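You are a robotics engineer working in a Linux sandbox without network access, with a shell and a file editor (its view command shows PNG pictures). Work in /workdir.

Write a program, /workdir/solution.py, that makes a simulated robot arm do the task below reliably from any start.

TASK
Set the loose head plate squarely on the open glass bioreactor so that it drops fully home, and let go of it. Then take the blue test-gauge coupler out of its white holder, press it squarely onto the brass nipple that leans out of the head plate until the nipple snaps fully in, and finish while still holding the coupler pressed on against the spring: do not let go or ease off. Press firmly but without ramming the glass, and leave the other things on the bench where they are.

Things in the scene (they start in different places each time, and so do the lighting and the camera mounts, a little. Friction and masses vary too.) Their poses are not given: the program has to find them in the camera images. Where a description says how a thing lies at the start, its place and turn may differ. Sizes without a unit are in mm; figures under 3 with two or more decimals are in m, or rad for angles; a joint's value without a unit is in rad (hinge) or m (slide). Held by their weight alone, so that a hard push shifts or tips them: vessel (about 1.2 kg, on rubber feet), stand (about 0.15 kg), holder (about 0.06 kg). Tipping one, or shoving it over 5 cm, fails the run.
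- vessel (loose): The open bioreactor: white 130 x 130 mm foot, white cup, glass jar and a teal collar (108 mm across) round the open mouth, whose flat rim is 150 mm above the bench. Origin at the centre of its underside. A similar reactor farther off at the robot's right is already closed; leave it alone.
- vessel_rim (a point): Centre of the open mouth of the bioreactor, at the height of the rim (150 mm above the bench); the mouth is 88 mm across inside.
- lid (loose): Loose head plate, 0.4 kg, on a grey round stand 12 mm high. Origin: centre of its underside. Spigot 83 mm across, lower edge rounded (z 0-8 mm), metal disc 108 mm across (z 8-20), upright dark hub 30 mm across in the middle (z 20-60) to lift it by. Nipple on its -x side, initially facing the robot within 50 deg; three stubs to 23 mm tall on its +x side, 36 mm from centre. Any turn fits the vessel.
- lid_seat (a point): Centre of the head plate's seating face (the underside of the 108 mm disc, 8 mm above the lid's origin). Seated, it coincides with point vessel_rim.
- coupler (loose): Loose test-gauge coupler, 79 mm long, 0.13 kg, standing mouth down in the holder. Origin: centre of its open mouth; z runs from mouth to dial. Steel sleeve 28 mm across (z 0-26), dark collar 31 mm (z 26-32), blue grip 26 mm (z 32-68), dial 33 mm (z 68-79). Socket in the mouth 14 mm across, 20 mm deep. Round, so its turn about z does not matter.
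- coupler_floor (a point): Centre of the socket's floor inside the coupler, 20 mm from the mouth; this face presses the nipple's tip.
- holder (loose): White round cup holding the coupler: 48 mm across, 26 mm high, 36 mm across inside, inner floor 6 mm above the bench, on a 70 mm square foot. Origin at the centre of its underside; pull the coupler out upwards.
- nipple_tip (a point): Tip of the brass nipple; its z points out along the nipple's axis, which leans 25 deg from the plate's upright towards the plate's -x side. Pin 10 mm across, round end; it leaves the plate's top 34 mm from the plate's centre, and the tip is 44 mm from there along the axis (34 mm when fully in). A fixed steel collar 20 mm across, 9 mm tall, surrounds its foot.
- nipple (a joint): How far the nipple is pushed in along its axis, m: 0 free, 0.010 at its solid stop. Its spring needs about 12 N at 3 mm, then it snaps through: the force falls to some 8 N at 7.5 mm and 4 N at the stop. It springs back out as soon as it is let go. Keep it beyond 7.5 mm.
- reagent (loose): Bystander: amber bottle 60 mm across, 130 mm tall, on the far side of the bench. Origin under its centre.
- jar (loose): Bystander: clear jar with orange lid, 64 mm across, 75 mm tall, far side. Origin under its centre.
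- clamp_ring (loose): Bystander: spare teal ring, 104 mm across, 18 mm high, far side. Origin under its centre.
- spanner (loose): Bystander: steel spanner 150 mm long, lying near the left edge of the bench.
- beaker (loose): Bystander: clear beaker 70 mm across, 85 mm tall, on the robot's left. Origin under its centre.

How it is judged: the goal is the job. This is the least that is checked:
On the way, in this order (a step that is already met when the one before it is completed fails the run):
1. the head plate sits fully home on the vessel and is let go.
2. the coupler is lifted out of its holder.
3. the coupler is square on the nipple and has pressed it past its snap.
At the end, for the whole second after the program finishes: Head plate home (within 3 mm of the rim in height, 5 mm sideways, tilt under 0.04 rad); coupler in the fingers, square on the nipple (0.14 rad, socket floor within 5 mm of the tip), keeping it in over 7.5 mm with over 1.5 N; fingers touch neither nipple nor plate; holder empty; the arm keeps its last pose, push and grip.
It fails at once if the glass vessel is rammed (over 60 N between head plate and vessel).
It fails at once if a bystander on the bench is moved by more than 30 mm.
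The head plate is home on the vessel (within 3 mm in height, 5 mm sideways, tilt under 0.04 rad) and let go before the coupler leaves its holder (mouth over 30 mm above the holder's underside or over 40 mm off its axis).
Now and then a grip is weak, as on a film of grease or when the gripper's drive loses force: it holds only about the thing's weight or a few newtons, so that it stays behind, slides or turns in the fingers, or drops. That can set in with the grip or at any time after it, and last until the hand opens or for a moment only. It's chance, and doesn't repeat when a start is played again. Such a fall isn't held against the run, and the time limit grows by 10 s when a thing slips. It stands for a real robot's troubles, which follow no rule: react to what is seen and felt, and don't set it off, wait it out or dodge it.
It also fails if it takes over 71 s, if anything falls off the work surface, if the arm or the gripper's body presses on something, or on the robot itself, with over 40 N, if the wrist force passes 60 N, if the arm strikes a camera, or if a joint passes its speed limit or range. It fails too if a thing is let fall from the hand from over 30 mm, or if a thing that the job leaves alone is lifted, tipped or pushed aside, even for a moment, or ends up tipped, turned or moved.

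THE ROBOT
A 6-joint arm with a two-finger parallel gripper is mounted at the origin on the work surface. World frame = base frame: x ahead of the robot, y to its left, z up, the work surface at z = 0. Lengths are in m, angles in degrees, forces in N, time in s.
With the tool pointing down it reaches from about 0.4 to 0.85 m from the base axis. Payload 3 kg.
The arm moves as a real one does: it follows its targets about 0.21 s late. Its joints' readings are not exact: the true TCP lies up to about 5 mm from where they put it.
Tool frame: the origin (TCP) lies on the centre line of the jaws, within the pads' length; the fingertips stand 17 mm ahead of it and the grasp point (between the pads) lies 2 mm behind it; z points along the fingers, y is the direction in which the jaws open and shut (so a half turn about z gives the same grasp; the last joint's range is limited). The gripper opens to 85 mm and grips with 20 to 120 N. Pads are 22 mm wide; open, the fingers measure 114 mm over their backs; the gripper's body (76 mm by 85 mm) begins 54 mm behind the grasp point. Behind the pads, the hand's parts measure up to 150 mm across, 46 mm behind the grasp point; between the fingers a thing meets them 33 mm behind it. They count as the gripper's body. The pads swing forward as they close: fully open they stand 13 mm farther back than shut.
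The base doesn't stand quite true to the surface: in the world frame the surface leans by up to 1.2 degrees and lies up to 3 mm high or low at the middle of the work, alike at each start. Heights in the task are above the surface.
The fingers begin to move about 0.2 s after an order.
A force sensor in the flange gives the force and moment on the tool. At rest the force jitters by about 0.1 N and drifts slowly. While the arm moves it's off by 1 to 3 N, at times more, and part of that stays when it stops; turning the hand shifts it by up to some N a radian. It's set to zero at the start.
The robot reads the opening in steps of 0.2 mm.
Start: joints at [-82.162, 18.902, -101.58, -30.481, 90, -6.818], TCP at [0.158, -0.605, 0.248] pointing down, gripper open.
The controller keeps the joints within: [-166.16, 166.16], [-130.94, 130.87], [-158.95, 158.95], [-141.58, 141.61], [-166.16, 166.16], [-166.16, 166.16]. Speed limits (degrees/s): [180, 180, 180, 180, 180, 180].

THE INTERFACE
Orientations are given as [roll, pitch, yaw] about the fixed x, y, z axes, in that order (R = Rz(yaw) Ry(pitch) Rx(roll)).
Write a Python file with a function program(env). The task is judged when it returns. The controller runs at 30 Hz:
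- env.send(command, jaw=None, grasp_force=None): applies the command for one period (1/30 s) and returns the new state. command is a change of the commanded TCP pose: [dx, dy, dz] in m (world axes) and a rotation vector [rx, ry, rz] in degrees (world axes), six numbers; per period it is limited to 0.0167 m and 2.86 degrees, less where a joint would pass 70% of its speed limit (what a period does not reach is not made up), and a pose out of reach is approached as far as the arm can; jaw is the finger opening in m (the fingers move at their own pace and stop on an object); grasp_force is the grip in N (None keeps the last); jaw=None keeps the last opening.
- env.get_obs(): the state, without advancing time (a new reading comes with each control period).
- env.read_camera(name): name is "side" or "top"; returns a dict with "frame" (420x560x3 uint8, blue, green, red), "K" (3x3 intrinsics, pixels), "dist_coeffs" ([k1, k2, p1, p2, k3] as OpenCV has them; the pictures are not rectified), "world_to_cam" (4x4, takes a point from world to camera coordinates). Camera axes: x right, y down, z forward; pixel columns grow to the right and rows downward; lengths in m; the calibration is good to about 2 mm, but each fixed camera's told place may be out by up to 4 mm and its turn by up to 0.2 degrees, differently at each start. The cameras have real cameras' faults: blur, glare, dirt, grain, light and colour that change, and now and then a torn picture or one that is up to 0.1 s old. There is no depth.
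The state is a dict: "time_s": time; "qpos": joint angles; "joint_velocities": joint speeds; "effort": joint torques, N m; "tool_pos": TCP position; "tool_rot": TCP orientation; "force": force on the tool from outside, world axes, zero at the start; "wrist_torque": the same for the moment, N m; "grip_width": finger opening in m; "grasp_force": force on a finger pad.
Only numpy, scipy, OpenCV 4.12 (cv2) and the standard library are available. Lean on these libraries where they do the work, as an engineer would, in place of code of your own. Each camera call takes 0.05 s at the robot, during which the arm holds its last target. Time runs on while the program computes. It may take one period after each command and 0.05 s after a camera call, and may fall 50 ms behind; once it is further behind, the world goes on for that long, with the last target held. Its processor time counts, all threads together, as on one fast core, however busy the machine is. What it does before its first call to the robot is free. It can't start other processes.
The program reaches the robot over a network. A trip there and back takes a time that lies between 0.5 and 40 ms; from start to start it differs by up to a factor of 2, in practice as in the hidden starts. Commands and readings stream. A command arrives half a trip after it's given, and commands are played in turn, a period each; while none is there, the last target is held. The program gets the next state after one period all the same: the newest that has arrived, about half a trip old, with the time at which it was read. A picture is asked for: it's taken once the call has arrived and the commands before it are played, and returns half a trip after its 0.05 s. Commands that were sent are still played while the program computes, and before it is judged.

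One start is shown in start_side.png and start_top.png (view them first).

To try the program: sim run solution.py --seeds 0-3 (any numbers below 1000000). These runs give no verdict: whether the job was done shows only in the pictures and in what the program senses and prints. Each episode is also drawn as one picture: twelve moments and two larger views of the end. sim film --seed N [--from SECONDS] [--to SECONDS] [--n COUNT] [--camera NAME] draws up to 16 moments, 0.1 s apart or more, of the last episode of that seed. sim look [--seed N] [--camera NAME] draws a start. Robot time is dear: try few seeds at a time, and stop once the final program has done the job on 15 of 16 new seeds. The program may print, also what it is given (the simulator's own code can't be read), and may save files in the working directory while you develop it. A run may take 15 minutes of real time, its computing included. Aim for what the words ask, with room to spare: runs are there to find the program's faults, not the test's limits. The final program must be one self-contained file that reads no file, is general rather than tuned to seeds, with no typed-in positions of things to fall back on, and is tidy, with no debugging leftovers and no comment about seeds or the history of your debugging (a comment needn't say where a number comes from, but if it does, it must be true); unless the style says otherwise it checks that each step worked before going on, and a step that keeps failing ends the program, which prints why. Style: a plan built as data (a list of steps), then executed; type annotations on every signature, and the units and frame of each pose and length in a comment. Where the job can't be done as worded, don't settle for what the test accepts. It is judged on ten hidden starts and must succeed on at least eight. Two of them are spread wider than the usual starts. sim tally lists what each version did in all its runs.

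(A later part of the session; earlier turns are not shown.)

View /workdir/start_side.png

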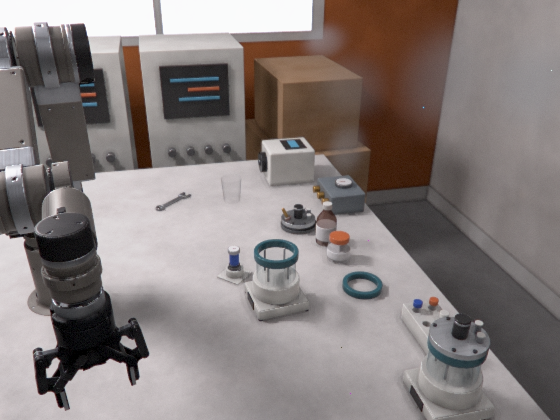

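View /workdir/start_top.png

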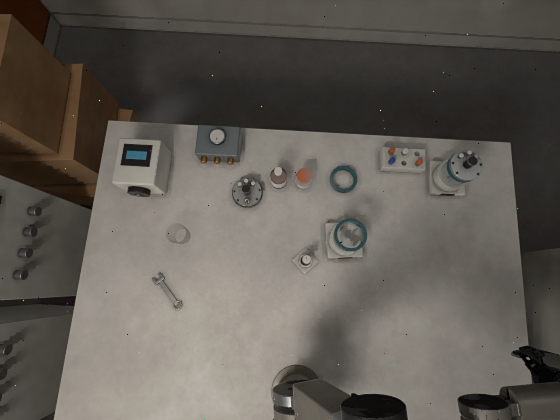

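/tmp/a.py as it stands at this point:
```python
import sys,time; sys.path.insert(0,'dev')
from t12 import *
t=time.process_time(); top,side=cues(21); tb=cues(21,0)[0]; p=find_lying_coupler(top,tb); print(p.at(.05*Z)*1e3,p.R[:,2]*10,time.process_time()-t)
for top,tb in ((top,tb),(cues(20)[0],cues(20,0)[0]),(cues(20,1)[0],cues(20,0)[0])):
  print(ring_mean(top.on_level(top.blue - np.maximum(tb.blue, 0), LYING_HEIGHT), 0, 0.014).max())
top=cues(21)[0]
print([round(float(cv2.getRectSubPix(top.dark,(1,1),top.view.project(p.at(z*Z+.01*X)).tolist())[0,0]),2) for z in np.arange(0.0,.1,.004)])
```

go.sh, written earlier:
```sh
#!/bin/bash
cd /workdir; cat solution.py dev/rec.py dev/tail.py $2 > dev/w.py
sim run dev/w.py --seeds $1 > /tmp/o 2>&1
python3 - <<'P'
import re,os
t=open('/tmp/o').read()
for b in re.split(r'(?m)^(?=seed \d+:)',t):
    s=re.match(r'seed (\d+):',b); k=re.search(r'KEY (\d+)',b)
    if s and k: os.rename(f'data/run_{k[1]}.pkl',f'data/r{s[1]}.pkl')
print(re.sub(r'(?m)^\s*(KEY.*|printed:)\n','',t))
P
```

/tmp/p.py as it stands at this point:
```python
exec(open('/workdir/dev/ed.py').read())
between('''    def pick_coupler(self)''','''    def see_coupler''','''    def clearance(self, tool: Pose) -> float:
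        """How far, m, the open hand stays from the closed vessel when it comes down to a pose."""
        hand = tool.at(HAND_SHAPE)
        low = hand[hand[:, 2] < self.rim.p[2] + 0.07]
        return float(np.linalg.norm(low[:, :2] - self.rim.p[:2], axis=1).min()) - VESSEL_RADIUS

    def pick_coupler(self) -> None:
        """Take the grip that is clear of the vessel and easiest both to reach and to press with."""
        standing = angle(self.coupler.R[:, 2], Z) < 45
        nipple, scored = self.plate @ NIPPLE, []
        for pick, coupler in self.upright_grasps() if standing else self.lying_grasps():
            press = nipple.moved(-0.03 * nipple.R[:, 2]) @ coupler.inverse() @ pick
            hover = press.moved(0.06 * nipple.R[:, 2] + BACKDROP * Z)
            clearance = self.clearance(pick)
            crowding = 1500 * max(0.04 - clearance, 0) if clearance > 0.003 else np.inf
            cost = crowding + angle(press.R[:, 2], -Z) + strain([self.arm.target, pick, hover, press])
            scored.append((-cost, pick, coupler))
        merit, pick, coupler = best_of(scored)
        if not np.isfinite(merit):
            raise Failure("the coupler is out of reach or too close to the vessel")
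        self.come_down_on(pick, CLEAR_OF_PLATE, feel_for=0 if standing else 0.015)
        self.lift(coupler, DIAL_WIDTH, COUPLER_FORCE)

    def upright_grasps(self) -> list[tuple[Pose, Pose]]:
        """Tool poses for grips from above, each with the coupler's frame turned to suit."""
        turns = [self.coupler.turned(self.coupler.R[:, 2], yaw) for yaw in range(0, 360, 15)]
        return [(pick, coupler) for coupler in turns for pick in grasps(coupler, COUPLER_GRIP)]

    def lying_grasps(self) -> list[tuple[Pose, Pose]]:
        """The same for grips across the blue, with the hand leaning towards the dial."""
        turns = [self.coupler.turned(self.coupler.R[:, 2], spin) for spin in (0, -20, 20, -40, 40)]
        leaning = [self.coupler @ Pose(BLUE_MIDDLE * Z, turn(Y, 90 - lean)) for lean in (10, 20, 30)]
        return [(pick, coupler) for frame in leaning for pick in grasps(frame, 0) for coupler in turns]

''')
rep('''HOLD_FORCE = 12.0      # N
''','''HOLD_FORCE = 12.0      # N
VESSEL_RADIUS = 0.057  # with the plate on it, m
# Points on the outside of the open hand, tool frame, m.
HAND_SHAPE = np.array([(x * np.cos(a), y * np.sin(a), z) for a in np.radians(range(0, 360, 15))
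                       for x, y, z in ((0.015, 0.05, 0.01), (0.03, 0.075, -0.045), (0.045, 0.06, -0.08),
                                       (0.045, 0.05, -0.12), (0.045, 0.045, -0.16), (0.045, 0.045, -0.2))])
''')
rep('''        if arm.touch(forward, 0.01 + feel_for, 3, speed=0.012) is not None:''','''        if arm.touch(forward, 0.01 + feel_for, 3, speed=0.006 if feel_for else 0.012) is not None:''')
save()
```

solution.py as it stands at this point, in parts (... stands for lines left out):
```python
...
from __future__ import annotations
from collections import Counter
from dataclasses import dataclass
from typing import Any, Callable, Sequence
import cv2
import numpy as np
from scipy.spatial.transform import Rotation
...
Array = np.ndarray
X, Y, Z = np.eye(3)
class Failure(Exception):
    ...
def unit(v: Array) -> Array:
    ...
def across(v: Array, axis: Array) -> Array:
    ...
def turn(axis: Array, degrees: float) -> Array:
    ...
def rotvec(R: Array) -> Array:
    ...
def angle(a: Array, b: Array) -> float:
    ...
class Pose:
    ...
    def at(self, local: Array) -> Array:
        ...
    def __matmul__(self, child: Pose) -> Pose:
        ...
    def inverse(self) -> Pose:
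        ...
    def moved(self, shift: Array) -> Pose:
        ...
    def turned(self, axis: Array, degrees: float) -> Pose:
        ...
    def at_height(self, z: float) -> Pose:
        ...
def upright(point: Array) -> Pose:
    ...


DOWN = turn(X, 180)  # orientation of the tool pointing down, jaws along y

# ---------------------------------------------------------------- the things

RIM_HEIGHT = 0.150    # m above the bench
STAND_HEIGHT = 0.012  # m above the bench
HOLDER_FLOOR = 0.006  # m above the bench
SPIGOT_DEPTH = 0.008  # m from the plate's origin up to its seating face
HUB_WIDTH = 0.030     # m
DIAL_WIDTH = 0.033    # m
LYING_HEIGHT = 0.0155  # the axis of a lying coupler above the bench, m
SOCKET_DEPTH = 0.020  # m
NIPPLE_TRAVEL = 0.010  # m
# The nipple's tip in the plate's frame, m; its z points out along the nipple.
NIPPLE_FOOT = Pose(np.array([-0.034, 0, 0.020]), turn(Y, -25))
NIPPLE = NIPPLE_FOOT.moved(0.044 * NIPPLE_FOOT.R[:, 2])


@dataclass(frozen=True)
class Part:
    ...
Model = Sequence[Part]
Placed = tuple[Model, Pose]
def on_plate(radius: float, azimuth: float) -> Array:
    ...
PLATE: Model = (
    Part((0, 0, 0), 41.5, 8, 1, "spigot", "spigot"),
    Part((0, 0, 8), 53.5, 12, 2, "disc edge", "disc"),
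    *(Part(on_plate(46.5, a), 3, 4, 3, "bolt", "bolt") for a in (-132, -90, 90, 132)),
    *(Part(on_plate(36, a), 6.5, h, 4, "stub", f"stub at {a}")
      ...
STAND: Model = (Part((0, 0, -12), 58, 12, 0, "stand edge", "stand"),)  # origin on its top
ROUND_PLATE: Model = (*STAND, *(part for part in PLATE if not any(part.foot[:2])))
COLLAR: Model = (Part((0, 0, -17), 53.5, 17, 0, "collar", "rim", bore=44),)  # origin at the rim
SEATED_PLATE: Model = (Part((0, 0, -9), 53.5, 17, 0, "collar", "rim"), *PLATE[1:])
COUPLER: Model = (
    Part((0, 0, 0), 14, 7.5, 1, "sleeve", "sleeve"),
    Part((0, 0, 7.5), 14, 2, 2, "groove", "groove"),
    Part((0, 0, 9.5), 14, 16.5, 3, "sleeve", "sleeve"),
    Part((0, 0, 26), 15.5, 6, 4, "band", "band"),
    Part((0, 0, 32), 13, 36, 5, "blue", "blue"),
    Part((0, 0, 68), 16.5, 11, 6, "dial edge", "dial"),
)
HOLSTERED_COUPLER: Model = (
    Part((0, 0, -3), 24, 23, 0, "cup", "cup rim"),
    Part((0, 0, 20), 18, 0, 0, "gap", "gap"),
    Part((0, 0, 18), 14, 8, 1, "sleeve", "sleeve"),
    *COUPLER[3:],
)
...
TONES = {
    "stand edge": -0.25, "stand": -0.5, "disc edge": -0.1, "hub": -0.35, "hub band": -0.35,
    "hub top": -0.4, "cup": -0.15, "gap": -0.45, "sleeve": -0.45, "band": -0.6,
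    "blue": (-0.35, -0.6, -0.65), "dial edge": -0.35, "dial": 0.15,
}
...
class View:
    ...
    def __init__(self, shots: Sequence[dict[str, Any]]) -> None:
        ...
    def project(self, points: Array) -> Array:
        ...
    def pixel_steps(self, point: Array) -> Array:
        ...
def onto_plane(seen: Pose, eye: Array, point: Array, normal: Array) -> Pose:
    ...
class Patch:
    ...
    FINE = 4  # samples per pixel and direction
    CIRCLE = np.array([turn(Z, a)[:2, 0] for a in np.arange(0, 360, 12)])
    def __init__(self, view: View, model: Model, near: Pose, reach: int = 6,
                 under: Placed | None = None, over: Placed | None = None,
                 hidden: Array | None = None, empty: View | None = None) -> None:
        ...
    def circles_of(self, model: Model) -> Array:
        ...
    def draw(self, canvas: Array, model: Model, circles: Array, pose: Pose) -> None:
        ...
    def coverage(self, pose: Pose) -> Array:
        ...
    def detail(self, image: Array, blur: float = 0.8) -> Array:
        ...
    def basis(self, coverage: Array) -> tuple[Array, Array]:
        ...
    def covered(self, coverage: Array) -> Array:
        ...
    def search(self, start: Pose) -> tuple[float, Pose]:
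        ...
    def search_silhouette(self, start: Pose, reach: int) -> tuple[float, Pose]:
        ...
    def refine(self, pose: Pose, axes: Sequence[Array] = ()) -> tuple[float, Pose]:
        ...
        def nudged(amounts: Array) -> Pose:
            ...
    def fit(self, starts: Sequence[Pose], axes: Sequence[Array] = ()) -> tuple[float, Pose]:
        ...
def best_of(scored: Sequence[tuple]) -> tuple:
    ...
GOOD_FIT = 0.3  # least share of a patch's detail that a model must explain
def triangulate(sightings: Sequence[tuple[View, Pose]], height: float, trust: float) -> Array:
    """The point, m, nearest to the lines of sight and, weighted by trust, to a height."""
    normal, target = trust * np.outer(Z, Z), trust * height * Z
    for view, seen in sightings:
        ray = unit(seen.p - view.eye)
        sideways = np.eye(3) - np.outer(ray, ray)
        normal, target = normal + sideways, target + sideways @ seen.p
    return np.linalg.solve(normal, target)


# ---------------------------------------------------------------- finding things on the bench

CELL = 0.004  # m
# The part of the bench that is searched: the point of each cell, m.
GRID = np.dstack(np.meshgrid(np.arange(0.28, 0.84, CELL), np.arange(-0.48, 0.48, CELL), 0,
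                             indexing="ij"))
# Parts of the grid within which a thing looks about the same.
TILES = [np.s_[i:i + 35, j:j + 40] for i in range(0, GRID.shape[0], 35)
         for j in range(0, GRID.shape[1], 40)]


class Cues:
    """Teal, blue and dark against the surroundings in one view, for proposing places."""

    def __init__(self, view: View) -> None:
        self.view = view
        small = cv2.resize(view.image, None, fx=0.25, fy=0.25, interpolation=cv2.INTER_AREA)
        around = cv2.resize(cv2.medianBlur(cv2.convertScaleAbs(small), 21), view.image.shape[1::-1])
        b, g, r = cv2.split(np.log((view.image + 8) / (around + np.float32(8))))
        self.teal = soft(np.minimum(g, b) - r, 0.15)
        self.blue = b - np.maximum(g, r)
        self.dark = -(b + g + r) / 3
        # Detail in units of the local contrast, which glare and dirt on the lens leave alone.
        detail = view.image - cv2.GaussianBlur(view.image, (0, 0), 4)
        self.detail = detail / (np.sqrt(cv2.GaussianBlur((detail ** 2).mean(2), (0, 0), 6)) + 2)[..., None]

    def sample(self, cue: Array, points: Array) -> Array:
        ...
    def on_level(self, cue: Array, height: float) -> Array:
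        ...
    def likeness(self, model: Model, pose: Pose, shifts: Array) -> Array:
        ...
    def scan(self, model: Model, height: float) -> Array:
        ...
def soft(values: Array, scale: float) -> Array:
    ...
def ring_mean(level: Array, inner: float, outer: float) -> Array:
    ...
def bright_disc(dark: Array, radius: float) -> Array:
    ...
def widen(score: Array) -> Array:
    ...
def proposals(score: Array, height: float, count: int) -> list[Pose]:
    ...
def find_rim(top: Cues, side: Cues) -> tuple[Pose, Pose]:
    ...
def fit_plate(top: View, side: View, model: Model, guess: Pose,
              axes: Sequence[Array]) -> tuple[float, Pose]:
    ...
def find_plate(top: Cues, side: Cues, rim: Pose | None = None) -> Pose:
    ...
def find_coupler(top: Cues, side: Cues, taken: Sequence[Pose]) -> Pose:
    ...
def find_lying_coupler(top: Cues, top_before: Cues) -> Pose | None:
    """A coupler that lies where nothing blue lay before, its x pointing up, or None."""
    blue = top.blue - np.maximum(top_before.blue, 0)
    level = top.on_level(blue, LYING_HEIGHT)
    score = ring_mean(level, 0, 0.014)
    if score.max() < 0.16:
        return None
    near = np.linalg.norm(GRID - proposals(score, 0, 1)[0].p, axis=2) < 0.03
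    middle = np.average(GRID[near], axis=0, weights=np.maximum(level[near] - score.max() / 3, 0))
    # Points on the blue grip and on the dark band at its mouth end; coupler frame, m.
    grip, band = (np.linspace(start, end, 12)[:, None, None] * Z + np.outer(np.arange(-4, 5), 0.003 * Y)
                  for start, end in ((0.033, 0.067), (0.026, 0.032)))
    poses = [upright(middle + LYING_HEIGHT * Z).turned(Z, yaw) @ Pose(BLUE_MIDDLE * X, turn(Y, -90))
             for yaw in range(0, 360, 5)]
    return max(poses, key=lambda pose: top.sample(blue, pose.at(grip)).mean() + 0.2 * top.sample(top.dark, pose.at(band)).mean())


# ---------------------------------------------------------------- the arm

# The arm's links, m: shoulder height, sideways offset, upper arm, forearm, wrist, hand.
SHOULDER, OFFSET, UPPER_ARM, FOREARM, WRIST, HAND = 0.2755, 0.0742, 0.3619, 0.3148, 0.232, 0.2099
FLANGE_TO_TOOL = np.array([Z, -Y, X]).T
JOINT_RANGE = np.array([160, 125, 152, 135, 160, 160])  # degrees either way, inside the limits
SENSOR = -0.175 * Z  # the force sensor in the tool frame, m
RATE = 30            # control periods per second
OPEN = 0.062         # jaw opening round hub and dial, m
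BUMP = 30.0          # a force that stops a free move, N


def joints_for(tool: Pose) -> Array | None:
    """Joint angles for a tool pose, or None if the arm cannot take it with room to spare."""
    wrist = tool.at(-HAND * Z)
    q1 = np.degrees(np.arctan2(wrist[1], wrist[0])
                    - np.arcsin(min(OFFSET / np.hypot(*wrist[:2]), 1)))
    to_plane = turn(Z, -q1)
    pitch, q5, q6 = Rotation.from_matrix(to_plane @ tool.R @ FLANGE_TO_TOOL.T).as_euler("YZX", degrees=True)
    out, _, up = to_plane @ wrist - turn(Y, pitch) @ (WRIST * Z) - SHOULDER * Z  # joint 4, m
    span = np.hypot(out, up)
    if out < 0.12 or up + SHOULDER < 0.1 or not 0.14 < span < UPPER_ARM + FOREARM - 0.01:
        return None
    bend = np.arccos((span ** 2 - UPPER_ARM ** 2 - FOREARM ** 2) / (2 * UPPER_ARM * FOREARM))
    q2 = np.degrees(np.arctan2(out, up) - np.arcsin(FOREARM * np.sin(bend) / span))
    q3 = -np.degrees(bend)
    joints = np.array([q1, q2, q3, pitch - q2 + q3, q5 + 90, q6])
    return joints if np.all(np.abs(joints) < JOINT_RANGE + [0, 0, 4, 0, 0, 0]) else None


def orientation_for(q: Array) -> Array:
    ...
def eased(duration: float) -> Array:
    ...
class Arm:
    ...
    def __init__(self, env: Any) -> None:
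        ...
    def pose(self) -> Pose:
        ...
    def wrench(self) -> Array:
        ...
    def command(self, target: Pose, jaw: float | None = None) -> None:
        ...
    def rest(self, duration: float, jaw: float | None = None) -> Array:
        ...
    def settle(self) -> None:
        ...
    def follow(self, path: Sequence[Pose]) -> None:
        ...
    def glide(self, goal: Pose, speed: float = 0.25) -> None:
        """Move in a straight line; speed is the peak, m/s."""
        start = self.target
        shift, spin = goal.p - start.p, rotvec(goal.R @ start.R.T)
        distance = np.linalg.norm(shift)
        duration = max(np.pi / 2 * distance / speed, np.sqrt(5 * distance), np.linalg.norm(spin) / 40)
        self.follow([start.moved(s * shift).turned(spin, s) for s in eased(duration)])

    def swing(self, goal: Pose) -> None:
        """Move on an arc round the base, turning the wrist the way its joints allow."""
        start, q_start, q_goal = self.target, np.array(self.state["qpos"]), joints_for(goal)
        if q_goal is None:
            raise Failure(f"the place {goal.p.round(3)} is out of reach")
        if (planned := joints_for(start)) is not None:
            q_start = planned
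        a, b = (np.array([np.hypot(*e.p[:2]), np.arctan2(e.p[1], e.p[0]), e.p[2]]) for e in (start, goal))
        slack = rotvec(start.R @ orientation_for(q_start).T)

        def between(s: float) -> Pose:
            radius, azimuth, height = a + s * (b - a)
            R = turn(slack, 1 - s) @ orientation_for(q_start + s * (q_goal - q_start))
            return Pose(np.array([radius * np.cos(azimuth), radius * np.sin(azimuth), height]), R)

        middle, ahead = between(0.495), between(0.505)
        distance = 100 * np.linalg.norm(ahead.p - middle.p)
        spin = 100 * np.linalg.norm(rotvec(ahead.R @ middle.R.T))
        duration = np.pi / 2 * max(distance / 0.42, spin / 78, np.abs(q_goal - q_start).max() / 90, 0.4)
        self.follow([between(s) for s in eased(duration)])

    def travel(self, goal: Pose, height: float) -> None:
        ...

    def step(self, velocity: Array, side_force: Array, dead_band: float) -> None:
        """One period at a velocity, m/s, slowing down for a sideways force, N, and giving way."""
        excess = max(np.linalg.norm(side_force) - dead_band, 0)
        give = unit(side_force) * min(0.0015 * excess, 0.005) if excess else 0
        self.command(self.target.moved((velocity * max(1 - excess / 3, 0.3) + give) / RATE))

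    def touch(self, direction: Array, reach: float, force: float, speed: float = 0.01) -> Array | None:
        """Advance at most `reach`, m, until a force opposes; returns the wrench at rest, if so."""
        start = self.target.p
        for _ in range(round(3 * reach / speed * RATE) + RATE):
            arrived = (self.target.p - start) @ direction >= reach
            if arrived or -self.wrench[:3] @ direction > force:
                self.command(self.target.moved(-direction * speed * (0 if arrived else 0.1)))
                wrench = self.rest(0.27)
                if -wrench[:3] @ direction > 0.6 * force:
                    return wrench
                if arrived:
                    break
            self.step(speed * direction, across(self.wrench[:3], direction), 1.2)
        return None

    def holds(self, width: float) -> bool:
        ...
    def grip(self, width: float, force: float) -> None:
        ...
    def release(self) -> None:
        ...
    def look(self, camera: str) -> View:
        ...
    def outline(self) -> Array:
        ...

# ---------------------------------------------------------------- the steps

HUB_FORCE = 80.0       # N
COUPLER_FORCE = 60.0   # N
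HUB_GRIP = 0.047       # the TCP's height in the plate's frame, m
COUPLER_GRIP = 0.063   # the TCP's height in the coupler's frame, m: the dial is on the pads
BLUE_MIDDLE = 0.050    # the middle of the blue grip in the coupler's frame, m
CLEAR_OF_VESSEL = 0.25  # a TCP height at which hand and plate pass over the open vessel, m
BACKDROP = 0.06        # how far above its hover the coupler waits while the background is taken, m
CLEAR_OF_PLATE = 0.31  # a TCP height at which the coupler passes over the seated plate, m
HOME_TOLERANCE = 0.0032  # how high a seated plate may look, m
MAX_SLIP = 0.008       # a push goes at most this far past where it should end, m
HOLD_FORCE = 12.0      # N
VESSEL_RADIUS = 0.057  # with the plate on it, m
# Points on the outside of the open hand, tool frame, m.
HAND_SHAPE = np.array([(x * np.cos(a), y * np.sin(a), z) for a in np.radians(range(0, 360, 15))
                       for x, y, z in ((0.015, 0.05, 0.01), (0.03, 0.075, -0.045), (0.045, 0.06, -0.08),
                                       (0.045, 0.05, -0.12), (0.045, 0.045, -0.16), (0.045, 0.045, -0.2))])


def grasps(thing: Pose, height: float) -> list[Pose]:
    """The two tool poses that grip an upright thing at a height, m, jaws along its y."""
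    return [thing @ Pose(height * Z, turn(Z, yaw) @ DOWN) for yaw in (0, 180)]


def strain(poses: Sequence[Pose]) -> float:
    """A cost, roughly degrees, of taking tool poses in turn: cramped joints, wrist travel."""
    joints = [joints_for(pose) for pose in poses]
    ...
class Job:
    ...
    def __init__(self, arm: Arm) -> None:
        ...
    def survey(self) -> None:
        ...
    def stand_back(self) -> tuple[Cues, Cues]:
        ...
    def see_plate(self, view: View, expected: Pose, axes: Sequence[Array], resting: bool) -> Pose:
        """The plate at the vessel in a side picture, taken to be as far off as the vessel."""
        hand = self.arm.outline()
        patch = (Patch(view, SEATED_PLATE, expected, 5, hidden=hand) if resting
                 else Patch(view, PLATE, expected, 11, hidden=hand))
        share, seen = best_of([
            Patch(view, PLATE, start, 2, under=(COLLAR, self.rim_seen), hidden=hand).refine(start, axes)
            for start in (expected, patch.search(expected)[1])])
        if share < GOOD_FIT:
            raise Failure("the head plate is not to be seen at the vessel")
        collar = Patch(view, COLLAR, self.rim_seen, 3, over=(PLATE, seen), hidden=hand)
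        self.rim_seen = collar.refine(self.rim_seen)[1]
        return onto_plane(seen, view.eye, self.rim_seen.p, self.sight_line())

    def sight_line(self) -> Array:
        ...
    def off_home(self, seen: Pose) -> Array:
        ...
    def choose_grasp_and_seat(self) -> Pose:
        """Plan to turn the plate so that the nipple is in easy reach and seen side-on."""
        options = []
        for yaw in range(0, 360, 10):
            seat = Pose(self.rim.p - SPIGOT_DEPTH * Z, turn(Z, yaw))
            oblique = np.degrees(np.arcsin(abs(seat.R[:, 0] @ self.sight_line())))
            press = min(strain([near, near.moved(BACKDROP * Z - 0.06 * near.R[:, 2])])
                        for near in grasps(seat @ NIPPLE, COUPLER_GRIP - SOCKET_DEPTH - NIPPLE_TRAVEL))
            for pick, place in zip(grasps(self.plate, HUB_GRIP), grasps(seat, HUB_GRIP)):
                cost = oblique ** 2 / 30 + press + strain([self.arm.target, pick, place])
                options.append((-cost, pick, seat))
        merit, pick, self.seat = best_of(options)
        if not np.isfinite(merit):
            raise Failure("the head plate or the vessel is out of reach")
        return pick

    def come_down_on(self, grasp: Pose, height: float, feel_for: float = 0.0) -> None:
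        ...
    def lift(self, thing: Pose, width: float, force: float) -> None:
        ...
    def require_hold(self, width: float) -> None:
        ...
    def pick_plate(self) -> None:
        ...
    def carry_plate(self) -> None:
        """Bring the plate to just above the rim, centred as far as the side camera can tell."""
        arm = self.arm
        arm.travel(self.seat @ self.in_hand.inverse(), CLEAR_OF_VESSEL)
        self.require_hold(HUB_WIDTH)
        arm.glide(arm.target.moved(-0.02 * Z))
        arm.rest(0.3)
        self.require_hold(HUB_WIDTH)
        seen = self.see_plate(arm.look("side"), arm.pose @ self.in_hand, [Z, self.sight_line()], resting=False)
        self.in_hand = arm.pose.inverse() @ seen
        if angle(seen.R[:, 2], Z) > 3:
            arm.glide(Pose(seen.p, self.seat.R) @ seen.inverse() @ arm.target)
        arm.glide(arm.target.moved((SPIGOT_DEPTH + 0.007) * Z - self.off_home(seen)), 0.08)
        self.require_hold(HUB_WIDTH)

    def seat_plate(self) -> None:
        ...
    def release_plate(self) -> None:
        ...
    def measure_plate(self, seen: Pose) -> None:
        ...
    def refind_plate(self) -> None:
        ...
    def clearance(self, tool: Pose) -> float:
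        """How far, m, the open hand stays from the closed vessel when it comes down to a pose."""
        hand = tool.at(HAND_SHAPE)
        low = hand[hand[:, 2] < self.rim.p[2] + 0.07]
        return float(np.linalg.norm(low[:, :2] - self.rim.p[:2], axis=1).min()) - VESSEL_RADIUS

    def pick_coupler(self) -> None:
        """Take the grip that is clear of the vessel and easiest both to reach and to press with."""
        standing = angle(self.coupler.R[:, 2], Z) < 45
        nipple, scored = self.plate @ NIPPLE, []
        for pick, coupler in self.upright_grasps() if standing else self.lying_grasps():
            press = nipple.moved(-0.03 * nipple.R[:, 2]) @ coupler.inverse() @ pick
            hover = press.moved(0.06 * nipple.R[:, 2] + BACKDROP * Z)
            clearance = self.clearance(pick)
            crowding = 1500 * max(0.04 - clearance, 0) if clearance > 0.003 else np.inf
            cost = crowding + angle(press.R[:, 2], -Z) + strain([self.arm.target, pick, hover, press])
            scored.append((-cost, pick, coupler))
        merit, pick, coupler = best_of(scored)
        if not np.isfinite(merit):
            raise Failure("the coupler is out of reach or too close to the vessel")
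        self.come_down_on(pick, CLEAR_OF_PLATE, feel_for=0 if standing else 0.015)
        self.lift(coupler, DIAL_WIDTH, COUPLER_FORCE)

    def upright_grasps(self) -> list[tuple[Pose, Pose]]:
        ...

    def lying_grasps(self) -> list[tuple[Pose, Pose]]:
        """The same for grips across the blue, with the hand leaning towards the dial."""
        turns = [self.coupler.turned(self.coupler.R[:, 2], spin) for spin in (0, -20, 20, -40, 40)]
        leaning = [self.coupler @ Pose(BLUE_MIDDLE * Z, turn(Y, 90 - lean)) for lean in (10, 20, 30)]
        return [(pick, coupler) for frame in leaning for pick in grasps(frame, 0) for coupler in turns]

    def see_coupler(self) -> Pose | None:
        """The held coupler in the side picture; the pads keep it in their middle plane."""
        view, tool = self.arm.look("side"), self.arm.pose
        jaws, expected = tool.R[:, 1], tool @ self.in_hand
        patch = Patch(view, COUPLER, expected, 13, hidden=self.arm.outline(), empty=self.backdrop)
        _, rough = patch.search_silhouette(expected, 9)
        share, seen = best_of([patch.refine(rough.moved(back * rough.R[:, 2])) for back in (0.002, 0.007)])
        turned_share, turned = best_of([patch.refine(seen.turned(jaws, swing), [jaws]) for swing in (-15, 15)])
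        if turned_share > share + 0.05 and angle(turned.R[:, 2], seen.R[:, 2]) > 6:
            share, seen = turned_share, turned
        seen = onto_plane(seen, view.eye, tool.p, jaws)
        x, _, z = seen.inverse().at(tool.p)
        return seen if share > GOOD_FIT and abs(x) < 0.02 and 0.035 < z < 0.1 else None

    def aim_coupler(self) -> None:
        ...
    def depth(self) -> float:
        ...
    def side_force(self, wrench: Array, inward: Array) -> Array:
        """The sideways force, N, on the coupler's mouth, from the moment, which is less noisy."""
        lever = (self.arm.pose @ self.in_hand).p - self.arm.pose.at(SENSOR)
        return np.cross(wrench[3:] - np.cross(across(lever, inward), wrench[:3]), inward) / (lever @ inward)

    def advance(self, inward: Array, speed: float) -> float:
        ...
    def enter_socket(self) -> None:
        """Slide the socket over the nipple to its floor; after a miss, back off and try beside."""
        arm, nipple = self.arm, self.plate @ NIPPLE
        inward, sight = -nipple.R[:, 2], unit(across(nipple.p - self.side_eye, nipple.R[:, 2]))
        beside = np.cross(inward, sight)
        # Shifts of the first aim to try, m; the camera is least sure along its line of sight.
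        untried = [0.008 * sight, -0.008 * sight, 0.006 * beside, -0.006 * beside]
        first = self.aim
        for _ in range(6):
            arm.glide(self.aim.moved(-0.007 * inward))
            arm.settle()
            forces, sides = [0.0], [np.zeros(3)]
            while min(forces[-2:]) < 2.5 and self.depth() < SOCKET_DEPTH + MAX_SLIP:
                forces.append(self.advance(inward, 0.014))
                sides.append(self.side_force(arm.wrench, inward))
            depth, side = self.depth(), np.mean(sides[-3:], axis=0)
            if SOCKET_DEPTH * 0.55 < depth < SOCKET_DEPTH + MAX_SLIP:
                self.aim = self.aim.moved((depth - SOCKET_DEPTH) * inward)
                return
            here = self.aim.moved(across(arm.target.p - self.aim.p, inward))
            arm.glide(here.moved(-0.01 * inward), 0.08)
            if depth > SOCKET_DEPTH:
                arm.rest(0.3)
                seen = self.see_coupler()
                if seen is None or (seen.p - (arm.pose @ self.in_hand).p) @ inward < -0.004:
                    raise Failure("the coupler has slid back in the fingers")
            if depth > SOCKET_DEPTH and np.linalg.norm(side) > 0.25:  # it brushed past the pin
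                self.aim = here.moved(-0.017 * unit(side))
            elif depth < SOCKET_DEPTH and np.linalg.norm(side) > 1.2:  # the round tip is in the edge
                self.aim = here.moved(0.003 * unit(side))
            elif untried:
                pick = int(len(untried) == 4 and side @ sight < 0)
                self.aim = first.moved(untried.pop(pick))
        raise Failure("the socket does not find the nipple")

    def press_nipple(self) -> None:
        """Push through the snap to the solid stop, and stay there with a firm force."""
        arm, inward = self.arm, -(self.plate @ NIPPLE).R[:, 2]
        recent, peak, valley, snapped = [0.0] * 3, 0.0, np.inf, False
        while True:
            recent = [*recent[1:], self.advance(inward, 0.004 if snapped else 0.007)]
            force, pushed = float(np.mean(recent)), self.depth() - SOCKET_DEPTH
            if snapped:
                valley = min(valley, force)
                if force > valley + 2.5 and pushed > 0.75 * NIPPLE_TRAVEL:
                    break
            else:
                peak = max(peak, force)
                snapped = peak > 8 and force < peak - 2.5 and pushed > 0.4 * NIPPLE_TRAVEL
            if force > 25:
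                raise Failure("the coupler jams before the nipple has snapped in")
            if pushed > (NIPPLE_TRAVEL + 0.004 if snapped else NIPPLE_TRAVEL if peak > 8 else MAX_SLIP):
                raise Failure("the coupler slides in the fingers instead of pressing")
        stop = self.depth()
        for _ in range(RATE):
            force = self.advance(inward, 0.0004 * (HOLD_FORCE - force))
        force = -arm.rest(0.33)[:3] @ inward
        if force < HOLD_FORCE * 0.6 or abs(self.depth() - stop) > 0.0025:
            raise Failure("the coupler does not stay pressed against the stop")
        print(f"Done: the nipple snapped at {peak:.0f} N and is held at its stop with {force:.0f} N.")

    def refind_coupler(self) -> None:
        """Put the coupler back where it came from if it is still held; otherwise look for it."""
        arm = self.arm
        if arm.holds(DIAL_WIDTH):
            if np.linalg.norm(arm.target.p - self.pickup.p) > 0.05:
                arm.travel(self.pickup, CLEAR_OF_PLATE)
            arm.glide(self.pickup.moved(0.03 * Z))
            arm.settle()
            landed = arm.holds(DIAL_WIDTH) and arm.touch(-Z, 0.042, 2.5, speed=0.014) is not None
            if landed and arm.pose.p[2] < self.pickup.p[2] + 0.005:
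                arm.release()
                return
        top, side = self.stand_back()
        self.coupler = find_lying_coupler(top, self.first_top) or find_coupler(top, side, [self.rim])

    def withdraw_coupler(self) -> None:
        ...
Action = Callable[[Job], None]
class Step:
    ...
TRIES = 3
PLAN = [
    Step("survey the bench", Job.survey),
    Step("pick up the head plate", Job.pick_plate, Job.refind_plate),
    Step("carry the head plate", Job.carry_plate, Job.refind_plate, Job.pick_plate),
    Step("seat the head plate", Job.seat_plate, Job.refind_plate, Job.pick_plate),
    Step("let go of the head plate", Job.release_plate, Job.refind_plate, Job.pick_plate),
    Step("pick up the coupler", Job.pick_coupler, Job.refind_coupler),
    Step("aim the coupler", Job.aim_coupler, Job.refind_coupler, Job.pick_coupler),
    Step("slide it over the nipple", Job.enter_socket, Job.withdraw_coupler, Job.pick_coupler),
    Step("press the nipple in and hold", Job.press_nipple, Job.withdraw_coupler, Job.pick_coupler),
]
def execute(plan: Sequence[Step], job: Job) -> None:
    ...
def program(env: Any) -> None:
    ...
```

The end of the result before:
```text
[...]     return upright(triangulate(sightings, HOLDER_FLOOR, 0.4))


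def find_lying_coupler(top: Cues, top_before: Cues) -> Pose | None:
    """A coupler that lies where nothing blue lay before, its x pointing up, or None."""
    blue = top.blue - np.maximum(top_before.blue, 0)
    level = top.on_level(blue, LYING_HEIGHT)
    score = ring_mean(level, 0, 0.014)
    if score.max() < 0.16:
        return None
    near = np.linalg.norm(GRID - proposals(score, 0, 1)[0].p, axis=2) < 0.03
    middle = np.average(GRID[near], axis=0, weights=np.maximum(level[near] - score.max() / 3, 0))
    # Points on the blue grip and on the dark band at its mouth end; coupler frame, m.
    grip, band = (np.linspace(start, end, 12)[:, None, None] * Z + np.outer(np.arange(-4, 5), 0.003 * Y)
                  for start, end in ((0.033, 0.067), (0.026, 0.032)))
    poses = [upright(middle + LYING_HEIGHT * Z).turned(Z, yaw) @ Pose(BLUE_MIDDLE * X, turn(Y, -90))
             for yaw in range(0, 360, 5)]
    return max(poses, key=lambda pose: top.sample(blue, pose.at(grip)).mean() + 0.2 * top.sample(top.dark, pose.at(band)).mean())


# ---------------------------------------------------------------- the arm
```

```bash
cd /workdir && cat > /tmp/p.py <<'E'
exec(open('/workdir/dev/ed.py').read())
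rep('''        self.detail = detail / (np.sqrt(cv2.GaussianBlur((detail ** 2).mean(2), (0, 0), 6)) + 2)[..., None]
''','''        contrast = np.sqrt(cv2.GaussianBlur((detail ** 2).mean(2), (0, 0), 6))
        self.detail = detail / (contrast[..., None] + 2)
''')
rep('"""Teal, blue and dark against the surroundings in one view, for proposing places."""','"""Colours against the surroundings, and detail, in one view, for proposing places."""')
between('''    grip, band = (np.linspace''','''

# ---------------------------------------------------------------- the arm''','''    row = np.outer(np.linspace(-0.012, 0.012, 9), Y)
    grip = row + np.linspace(0.033, 0.067, 12)[:, None, None] * Z
    band = row + np.linspace(0.026, 0.032, 12)[:, None, None] * Z
    poses = [upright(middle + LYING_HEIGHT * Z).turned(Z, yaw) @ Pose(BLUE_MIDDLE * X, turn(Y, -90))
             for yaw in range(0, 360, 5)]
    return best_of([(top.sample(blue, pose.at(grip)).mean()
                     + 0.2 * top.sample(top.dark, pose.at(band)).mean(), pose) for pose in poses])[1]
''')
rep("BLUE_MIDDLE = 0.050    # the middle of the blue grip in the coupler's frame, m\n","")
rep("SOCKET_DEPTH = 0.020  # m\n","BLUE_MIDDLE = 0.050   # the middle of the blue grip in the coupler's frame, m\nSOCKET_DEPTH = 0.020  # m\n")
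rep("VESSEL_RADIUS = 0.057  # with the plate on it, m\n","")
rep("STAND_HEIGHT = 0.012 ","VESSEL_RADIUS = 0.057  # round the collar and the seated plate, m\nSTAND_HEIGHT = 0.012 ")
between('''# Points on the outside of the open hand''','''

def grasps''','')
rep('''BUMP = 30.0          # a force that stops a free move, N
''','''BUMP = 30.0          # a force that stops a free move, N
# Oval sections of the open hand (half width along x and y, z) and points on them; tool frame, m.
HAND_SECTIONS = ((0.015, 0.05, 0.01), (0.03, 0.075, -0.045), (0.045, 0.06, -0.08),
                 (0.045, 0.05, -0.12), (0.045, 0.045, -0.16), (0.045, 0.045, -0.2))
HAND_SHAPE = np.array([(x * np.cos(a), y * np.sin(a), z) for x, y, z in HAND_SECTIONS
                       for a in np.radians(range(0, 360, 15))])
''')
rep('''        return float(np.linalg.norm(low[:, :2] - self.rim.p[:2], axis=1).min()) - VESSEL_RADIUS''','''        return np.linalg.norm(low[:, :2] - self.rim.p[:2], axis=1).min(initial=1) - VESSEL_RADIUS''')
rep('''    pitch, q5, q6 = Rotation.from_matrix(to_plane @ tool.R @ FLANGE_TO_TOOL.T).as_euler("YZX", degrees=True)
''','''    flange = Rotation.from_matrix(to_plane @ tool.R @ FLANGE_TO_TOOL.T)
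    pitch, q5, q6 = flange.as_euler("YZX", degrees=True)
''')
rep('''        duration = max(np.pi / 2 * distance / speed, np.sqrt(5 * distance), np.linalg.norm(spin) / 40)
''','''        duration = max(np.pi / 2 * distance / speed, np.sqrt(5 * distance),
                       np.linalg.norm(spin) / 40)
''')
rep('''        a, b = (np.array([np.hypot(*e.p[:2]), np.arctan2(e.p[1], e.p[0]), e.p[2]]) for e in (start, goal))
''','''        a, b = (np.array([np.hypot(x, y), np.arctan2(y, x), z]) for x, y, z in (start.p, goal.p))
''')
rep('''        duration = np.pi / 2 * max(distance / 0.42, spin / 78, np.abs(q_goal - q_start).max() / 90, 0.4)
''','''        joint_travel = np.abs(q_goal - q_start).max()
        duration = np.pi / 2 * max(distance / 0.42, spin / 78, joint_travel / 90, 0.4)
''')
rep('''force: float, speed: float = 0.01) -> Array | None:''','''force: float,
              speed: float = 0.01) -> Array | None:''')
between('''        share, seen = best_of([
            Patch(view, PLATE, start, 2''','''        if share < GOOD_FIT''','''        below = (COLLAR, self.rim_seen)
        share, seen = best_of([Patch(view, PLATE, start, 2, below, hidden=hand).refine(start, axes)
                               for start in (expected, patch.search(expected)[1])])
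''')
rep('''        options = []
        for yaw in range(0, 360, 10):''','''        options, pressed = [], COUPLER_GRIP - SOCKET_DEPTH - NIPPLE_TRAVEL
        for yaw in range(0, 360, 10):''')
rep('grasps(seat @ NIPPLE, COUPLER_GRIP - SOCKET_DEPTH - NIPPLE_TRAVEL))','grasps(seat @ NIPPLE, pressed))')
rep('''        seen = self.see_plate(arm.look("side"), arm.pose @ self.in_hand, [Z, self.sight_line()], resting=False)
''','''        axes = [Z, self.sight_line()]
        seen = self.see_plate(arm.look("side"), arm.pose @ self.in_hand, axes, resting=False)
''')
rep('''            cost = crowding + angle(press.R[:, 2], -Z) + strain([self.arm.target, pick, hover, press])
            scored.append((-cost, pick, coupler))''','''            effort = angle(press.R[:, 2], -Z) + strain([self.arm.target, pick, hover, press])
            scored.append((-crowding - effort, pick, coupler))''')
between('''        leaning = [self.coupler @''','''    def see_coupler''','''        picks = [pick for lean in (10, 20, 30)
                 for pick in grasps(self.coupler @ Pose(BLUE_MIDDLE * Z, turn(Y, 90 - lean)), 0)]
        return [(pick, coupler) for pick in picks for coupler in turns]

''')
rep('''rough.R[:, 2])) for back in (0.002, 0.007)])''','''rough.R[:, 2]))
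                               for back in (0.002, 0.007)])''')
rep('''[jaws]) for swing in (-15, 15)])''','''[jaws])
                                        for swing in (-15, 15)])''')
rep('''        return np.cross(wrench[3:] - np.cross(across(lever, inward), wrench[:3]), inward) / (lever @ inward)
''','''        moment = wrench[3:] - np.cross(across(lever, inward), wrench[:3])
        return np.cross(moment, inward) / (lever @ inward)
''')
rep('# the round tip is in the edge','# the tip is on the edge')
rep('''            if pushed > (NIPPLE_TRAVEL + 0.004 if snapped else NIPPLE_TRAVEL if peak > 8 else MAX_SLIP):
''','''            limit = NIPPLE_TRAVEL + 0.004 if snapped else NIPPLE_TRAVEL if peak > 8 else MAX_SLIP
            if pushed > limit:
''')
rep('snapped at {peak:.0f} N and is held at its stop with','snapped at {peak:.0f} N and is held in with')
rep('''        self.coupler = find_lying_coupler(top, self.first_top) or find_coupler(top, side, [self.rim])
''','''        lying = find_lying_coupler(top, self.first_top)
        self.coupler = lying or find_coupler(top, side, [self.rim])
''')
rep('''    return best_of([(top.sample(blue, pose.at(grip)).mean()
                     + 0.2 * top.sample(top.dark, pose.at(band)).mean(), pose) for pose in poses])[1]
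''','''    scores = [top.sample(blue, pose.at(grip)).mean() + top.sample(top.dark, pose.at(band)).mean() / 5
              for pose in poses]
    return poses[np.argmax(scores)]
'''.replace("scores = [top.sample(blue, pose.at(grip)).mean() + top.sample(top.dark, pose.at(band)).mean() / 5\n              for pose in poses]","scores = [np.mean(top.sample(blue, pose.at(grip)) + 0.2 * top.sample(top.dark, pose.at(band)))\n              for pose in poses]"))
save()
E
python3 /tmp/p.py; awk 'length>100{print NR": "$0}' solution.py; python3 /tmp/a.py | head -1; sed -n '/^# -* the steps/,/^def grasps/p' solution.py; bash dev/go.sh 200-207
```

```text
[ 448.6 -145.3   15.5] [-10.    0.9   0. ] 0.15639790800000009
# ---------------------------------------------------------------- the steps

HUB_FORCE = 80.0       # N
COUPLER_FORCE = 60.0   # N
HUB_GRIP = 0.047       # the TCP's height in the plate's frame, m
COUPLER_GRIP = 0.063   # the TCP's height in the coupler's frame, m: the dial is on the pads
CLEAR_OF_VESSEL = 0.25  # a TCP height at which hand and plate pass over the open vessel, m
BACKDROP = 0.06        # how far above its hover the coupler waits while the background is taken, m
CLEAR_OF_PLATE = 0.31  # a TCP height at which the coupler passes over the seated plate, m
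HOME_TOLERANCE = 0.0032  # how high a seated plate may look, m
MAX_SLIP = 0.008       # a push goes at most this far past where it should end, m
HOLD_FORCE = 12.0      # N


def grasps(thing: Pose, height: float) -> list[Pose]:
seed 200: ran (36.55 s, 0.94 s of it while the program computed)
  peaks (forces smoothed over 0.04 s; joint_speed as a share of its limit): {'wrist_N': 12.89, 'joint_speed': 0.44}
      1.0 choose_grasp_and_seat rim [ 667.7 -132.5  150.1] plate [656.4 248.3  15.3] [  0.    0.  -45.9] seat -20
     13.2 see_plate fit 0.67 off [-2.3  0.8 40.3] rot [0.1 0.4 1.2]
     16.2 touch [-3.   1.4 15.3] [-8.1 59.9 -1.7] at [ 671.  -133.9  191. ]
     16.4 see_plate fit 0.68 off [ 0.7 -0.3  0.4] rot [0.1 0.2 1.2]
     18.4 see_plate fit 0.66 off [ 0.8 -0.2 -0. ] rot [-0.3  0.   1.3]
     26.5 see_plate fit 0.64 off [ 0.8 -0.3 -0.1] rot [0.  0.  0.5]
     27.7 see_coupler w 30.9 fit 0.82 innip [ 4.5 -1.  32.4] ang 0.3 hand [ 3.5  0.  63.7]
     28.6 see_coupler w 30.9 fit 0.81 innip [ 0.7 -3.  17.5] ang 0.1 hand [ 3.4  0.  63.2]
     29.5 see_coupler w 30.9 fit 0.81 innip [ 0.4 -0.2 21.1] ang 0.1 hand [ 3.6  0.  62.3]
    Done: the nipple snapped at 12 N and is held in with 14 N.
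    first 2N at depth 18.8, end depth 30.6, max side 0.9, end side [-0.2  0.1] drift [ 1.1 -0.8] end t 34.9
seed 201: ran (33.44 s, 1.27 s of it while the program computed)
  peaks (forces smoothed over 0.04 s; joint_speed as a share of its limit): {'wrist_N': 13.56, 'joint_speed': 0.43}
      1.3 choose_grasp_and_seat rim [610.8 131.6 149.8] plate [ 562.8 -206.6    9.9] [ 0.   0.  20.2] seat -10
     11.4 see_plate fit 0.73 off [-1.1  0.3 42. ] rot [-0.  -0.3  0.5]
     14.2 touch [-3.  -1.1 13.4] [44.3 45.8 11. ] at [612.7 131.4 191.4]
     14.5 see_plate fit 0.68 off [ 0.8 -0.2  2.7] rot [-0.1 -0.4  0.5]
     16.4 see_plate fit 0.74 off [0.4 0.  1.8] rot [-0.7  0.5  0.2]
     24.3 see_plate fit 0.70 off [ 0.3 -0.1  2. ] rot [0.  0.  0.2]
     25.5 see_coupler w 30.9 fit 0.60 innip [ 4.3 -0.3 32.1] ang 0.1 hand [ 3.4  0.  64.2]
     26.4 see_coupler w 30.9 fit 0.69 innip [-0.1  0.7 17.9] ang 0.1 hand [ 3.3 -0.  63.6]
    Done: the nipple snapped at 11 N and is held in with 15 N.
    first 2N at depth 19.7, end depth 30.4, max side 1.2, end side [-0.2 -1.2] drift [ 1.  -0.1] end t 31.8
seed 202: ran (37.08 s, 1.18 s of it while the program computed)
  peaks (forces smoothed over 0.04 s; joint_speed as a share of its limit): {'wrist_N': 14.36, 'joint_speed': 0.35}
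      1.0 choose_grasp_and_seat rim [ 438.5 -346.   149.4] plate [439.2 233.8  14.3] [ 0.   0.  11.6] seat 0
     13.7 see_plate fit 0.62 off [ 3.2 -0.6 43.2] rot [-0.2 -0.9  0.7]
     16.7 touch [-2.   2.5 16.5] [49.7 50.7  1.6] at [ 436.  -346.4  189.1]
     17.0 see_plate fit 0.65 off [ 1.  -0.2  1.1] rot [-0.4 -1.2  0.7]
     19.0 see_plate fit 0.65 off [ 0.6 -0.3  2.3] rot [ 1.2 -0.9  1.2]
     27.7 see_plate fit 0.64 off [ 0.3 -0.1  1.4] rot [0.  0.  1.5]
     29.0 see_coupler w 30.9 fit 0.72 innip [ 5.6 -0.1 33.5] ang 0.3 hand [ 3.2  0.  64.7]
     29.9 see_coupler w 30.9 fit 0.73 innip [-0.4 -1.6 18.6] ang 0.1 hand [ 3.7  0.  63.8]
    Done: the nipple snapped at 11 N and is held in with 15 N.
    first 2N at depth 21.2, end depth 31.1, max side 2.5, end side [-0.2  2.4] drift [ 0.7 -0.6] end t 35.4
seed 203: ran (38.38 s, 1.18 s of it while the program computed)
  peaks (forces smoothed over 0.04 s; joint_speed as a share of its limit): {'wrist_N': 28.25, 'joint_speed': 0.32}
      1.2 choose_grasp_and_seat rim [601.1 260.  148.6] plate [ 580.7 -102.3    8.9] [ 0.   0.  -6.9] seat -10
     13.2 see_plate fit 0.75 off [ 0.6 -0.1 44.4] rot [-0.  -0.3 -1.6]
     15.2 touch [-2.3 -1.1 13.8] [27.2 34.9  6.5] at [601.4 260.1 198.3]
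     15.4 see_plate fit 0.66 off [ 0.9 -0.2 10.9] rot [-0.  -0.5 -1.6]
     18.9 touch [-1.9 -1.9 14.1] [19.9 30.3  4.7] at [599.4 255.5 190.2]
     19.1 see_plate fit 0.69 off [-0.6  0.1  1.4] rot [ 0.  -0.5 -1.6]
     21.1 see_plate fit 0.68 off [-0.8  0.3  0.5] rot [-0.7  0.  -0.1]
     29.2 see_plate fit 0.73 off [-0.7  0.2  0.9] rot [0.  0.  0.9]
     30.4 see_coupler w 31.1 fit 0.59 innip [ 6.9  0.8 35.4] ang 0.4 hand [ 5.5  0.  61.8]
     31.3 see_coupler w 31.1 fit 0.70 innip [ 0.   1.3 18.6] ang 0.1 hand [ 6.   0.  60.9]
    Done: the nipple snapped at 11 N and is held in with 13 N.
    first 2N at depth 19.8, end depth 31.4, max side 1.7, end side [ 0.1 -1.7] drift [0.9 0.2] end t 36.7
seed 204: ran (39.55 s, 1.2 s of it while the program computed)
  peaks (forces smoothed over 0.04 s; joint_speed as a share of its limit): {'wrist_N': 13.46, 'joint_speed': 0.39}
      1.4 choose_grasp_and_seat rim [624.8 326.7 149.5] plate [ 559.6 -317.4    9.3] [  0.    0.  -22.7] seat -10
     12.3 see_plate fit 0.56 off [ 3.9 -0.9 39.1] rot [ 0.  -0.2 -1. ]
     14.5 touch [-0.9 -1.8 11.6] [-67.4  62.3   3.7] at [621.4 327.5 199.7]
     14.7 see_plate fit 0.58 off [-0.1  0.   6.9] rot [-0.  -0.3 -1.1]
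     18.4 touch [-0.7 -5.1  9.3] [-77.4   9.6   9.9] at [622.5 332.2 192.9]
     18.6 see_plate fit 0.60 off [-1.2  0.3  2.9] rot [-0.  -0.3 -1. ]
     20.5 see_plate fit 0.59 off [-0.9  0.2  2.3] rot [-0.  -0.3 -0.7]
     30.5 see_plate fit 0.61 off [-1.1  0.3  2.5] rot [ 0.   0.  -0.4]
     31.7 see_coupler w 30.9 fit 0.68 innip [ 0.3  0.7 28.9] ang 0.2 hand [-1.8  0.  67.8]
     32.5 see_coupler w 30.9 fit 0.63 innip [-0.1  0.9 18.1] ang 0.2 hand [-1.   0.  67.5]
    Done: the nipple snapped at 11 N and is held in with 12 N.
    first 2N at depth 19.4, end depth 31.0, max side 2.2, end side [ 0.2 -2.1] drift [0.8 0.2] end t 37.9
seed 205: ran (33.36 s, 0.74 s of it while the program computed)
  peaks (forces smoothed over 0.04 s; joint_speed as a share of its limit): {'wrist_N': 13.41, 'joint_speed': 0.36}
      0.9 choose_grasp_and_seat rim [573.6 173.9 148.4] plate [ 521.  -389.8    7.9] [0. 0. 5.] seat -10
     11.2 see_plate fit 0.64 off [-1.9  0.4 42.6] rot [ 0.  -0.1  1. ]
     14.1 touch [-2.5 -0.5 13.1] [58.9 34.7 11.2] at [576.4 173.4 190.5]
     14.3 see_plate fit 0.65 off [ 0.5 -0.1  1.7] rot [ 0.1 -0.2  1. ]
     16.3 see_plate fit 0.65 off [ 0.8 -0.1  1.6] rot [-0.2 -0.4  0.5]
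     24.3 see_plate fit 0.64 off [ 0.7 -0.1  1.8] rot [0.  0.  0.2]
     25.4 see_coupler w 31.1 fit 0.75 innip [ 2.3 -0.6 34.2] ang 0.3 hand [ 0.4 -0.  63.3]
     26.3 see_coupler w 31.1 fit 0.75 innip [-0.2  1.6 18.3] ang 0.1 hand [ 0.9  0.  62.5]
    Done: the nipple snapped at 11 N and is held in with 15 N.
    first 2N at depth 19.4, end depth 30.9, max side 1.4, end side [ 0.1 -1.4] drift [ 0.9 -0. ] end t 31.7
seed 206: ran (43.55 s, 0.79 s of it while the program computed)
  peaks (forces smoothed over 0.04 s; joint_speed as a share of its limit): {'wrist_N': 16.55, 'joint_speed': 0.44}
      0.9 choose_grasp_and_seat rim [ 608.8 -216.9  146.6] plate [555.  329.5  12. ] [ 0.   0.  52.9] seat -20
     13.9 see_plate fit 0.78 off [ 0.9 -0.3 48.1] rot [-0.3 -0.9 -0.8]
     16.9 touch [-3.   1.5 13.3] [85.4 41.7 14.5] at [ 608.3 -218.5  187.5]
     17.0 see_plate fit 0.73 off [ 0.8 -0.3  3.5] rot [-0.4 -1.  -0.8]
     19.3 touch [-3.9  3.9 18.3] [ 27.4  76.7 -15.1] at [ 607.1 -223.2  193.9]
     19.5 see_plate fit 0.79 off [ 2.1 -0.7  6.6] rot [-0.5 -1.3 -0.8]
     22.8 touch [-2.5  1.  13.1] [78.4 36.2 14.7] at [ 605.8 -217.6  187.5]
     22.9 see_plate fit 0.72 off [-1.   0.3  3.2] rot [-0.4 -1.  -0.8]
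     24.9 see_plate fit 0.71 off [-0.9  0.3  2.1] rot [-0.2 -0.4 -0.1]
     34.3 see_plate fit 0.67 off [-1.   0.3  2.1] rot [0.  0.  0.2]
     35.5 see_coupler w 30.9 fit 0.79 innip [ 1.6 -0.2 33.8] ang 0.2 hand [ 0.6  0.  62.5]
     36.4 see_coupler w 30.9 fit 0.80 innip [-0.4 -0.3 17. ] ang 0.0 hand [ 0.7  0.  62.2]
    Done: the nipple snapped at 11 N and is held in with 14 N.
    weak at [30.] force 7.190613225102425
    first 2N at depth 19.7, end depth 31.8, max side 1.3, end side [0.1 0.4] drift [ 1.  -0.2] end t 41.9
seed 207: stopped at 71.00 s: out of time (71.0 s, 1.85 s of it while the program computed)
  peaks (forces smoothed over 0.04 s; joint_speed as a share of its limit): {'wrist_N': 28.4, 'joint_speed': 0.46}
      1.6 choose_grasp_and_seat rim [493.3 346.2 148.6] plate [ 531.8 -134.     9.1] [0.  0.  9.1] seat -10
     12.4 see_plate fit 0.65 off [ 1.5 -0.2 40.5] rot [ 0.  -0.1  1.1]
     14.7 touch [-2.9 -0.9 13.2] [-71.1  68.4  -7.4] at [492.5 346.4 197.6]
     14.9 see_plate fit 0.63 off [ 0.1 -0.   6.3] rot [ 0.  -0.2  1.1]
     18.3 touch [-2.2 -1.2 13.7] [25.9 27.6  6.7] at [493.2 351.7 190.6]
     18.5 see_plate fit 0.66 off [-0.2  0.   1.6] rot [ 0.1 -0.2  1.1]
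     20.5 see_plate fit 0.67 off [0.1 0.1 0.5] rot [-1.2 -0.8 -1. ]
     29.7 see_plate fit 0.67 off [-0.4  0.1  1.4] rot [0. 0. 0.]
     30.9 see_coupler w 30.9 fit 0.68 innip [-0.6  1.9 30.8] ang 0.4 hand [-3.1  0.  65.5]
     31.7 see_coupler w 30.9 fit 0.55 innip [-0.4  0.4 18. ] ang 0.2 hand [-2.9  0.  65.1]
     40.6 see_coupler w 30.9 fit 0.64 innip [-2.7  7.9 10.7] ang 0.0 hand [-3.6 -0.  64. ]
     47.7 see_coupler w 30.9 fit 0.67 innip [ 5.4  1.8 10.7] ang 0.0 hand [-3.4 -0.  64. ]
    Could not slide it over the nipple: the socket does not find the nipple.
     56.4 touch [-4.3 -2.6 29.5] [-76.5 100.7  -2.9] at [418.   22.6  67.2]
     63.6 see_plate fit 0.62 off [ 1.7 -0.2  0.3] rot [ 0.   0.  10.6]
     64.8 see_coupler w 30.9 fit 0.69 innip [-1.3 13.4 33.4] ang 4.4 hand [-3.1  0.  65.2]
     65.7 see_coupler w 30.9 fit 0.64 innip [-1.   2.1 18.7] ang 0.3 hand [-3.   0.  64.4]
    first 2N at depth -0.4, end depth 26.9, max side 1.1, end side [0.6 0.5] drift [-0.9 -0.6] end t 71.0
seed 200 drawn, picture: /workdir/pics/film_88_200.png
seed 201 drawn, picture: /workdir/pics/film_88_201.png
seed 202 drawn, picture: /workdir/pics/film_88_202.png
seed 203 drawn, picture: /workdir/pics/film_88_203.png
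seed 204 drawn, picture: /workdir/pics/film_88_204.png
seed 205 drawn, picture: /workdir/pics/film_88_205.png
seed 206 drawn, picture: /workdir/pics/film_88_206.png
seed 207 drawn, picture: /workdir/pics/film_88_207.png
8 run
```

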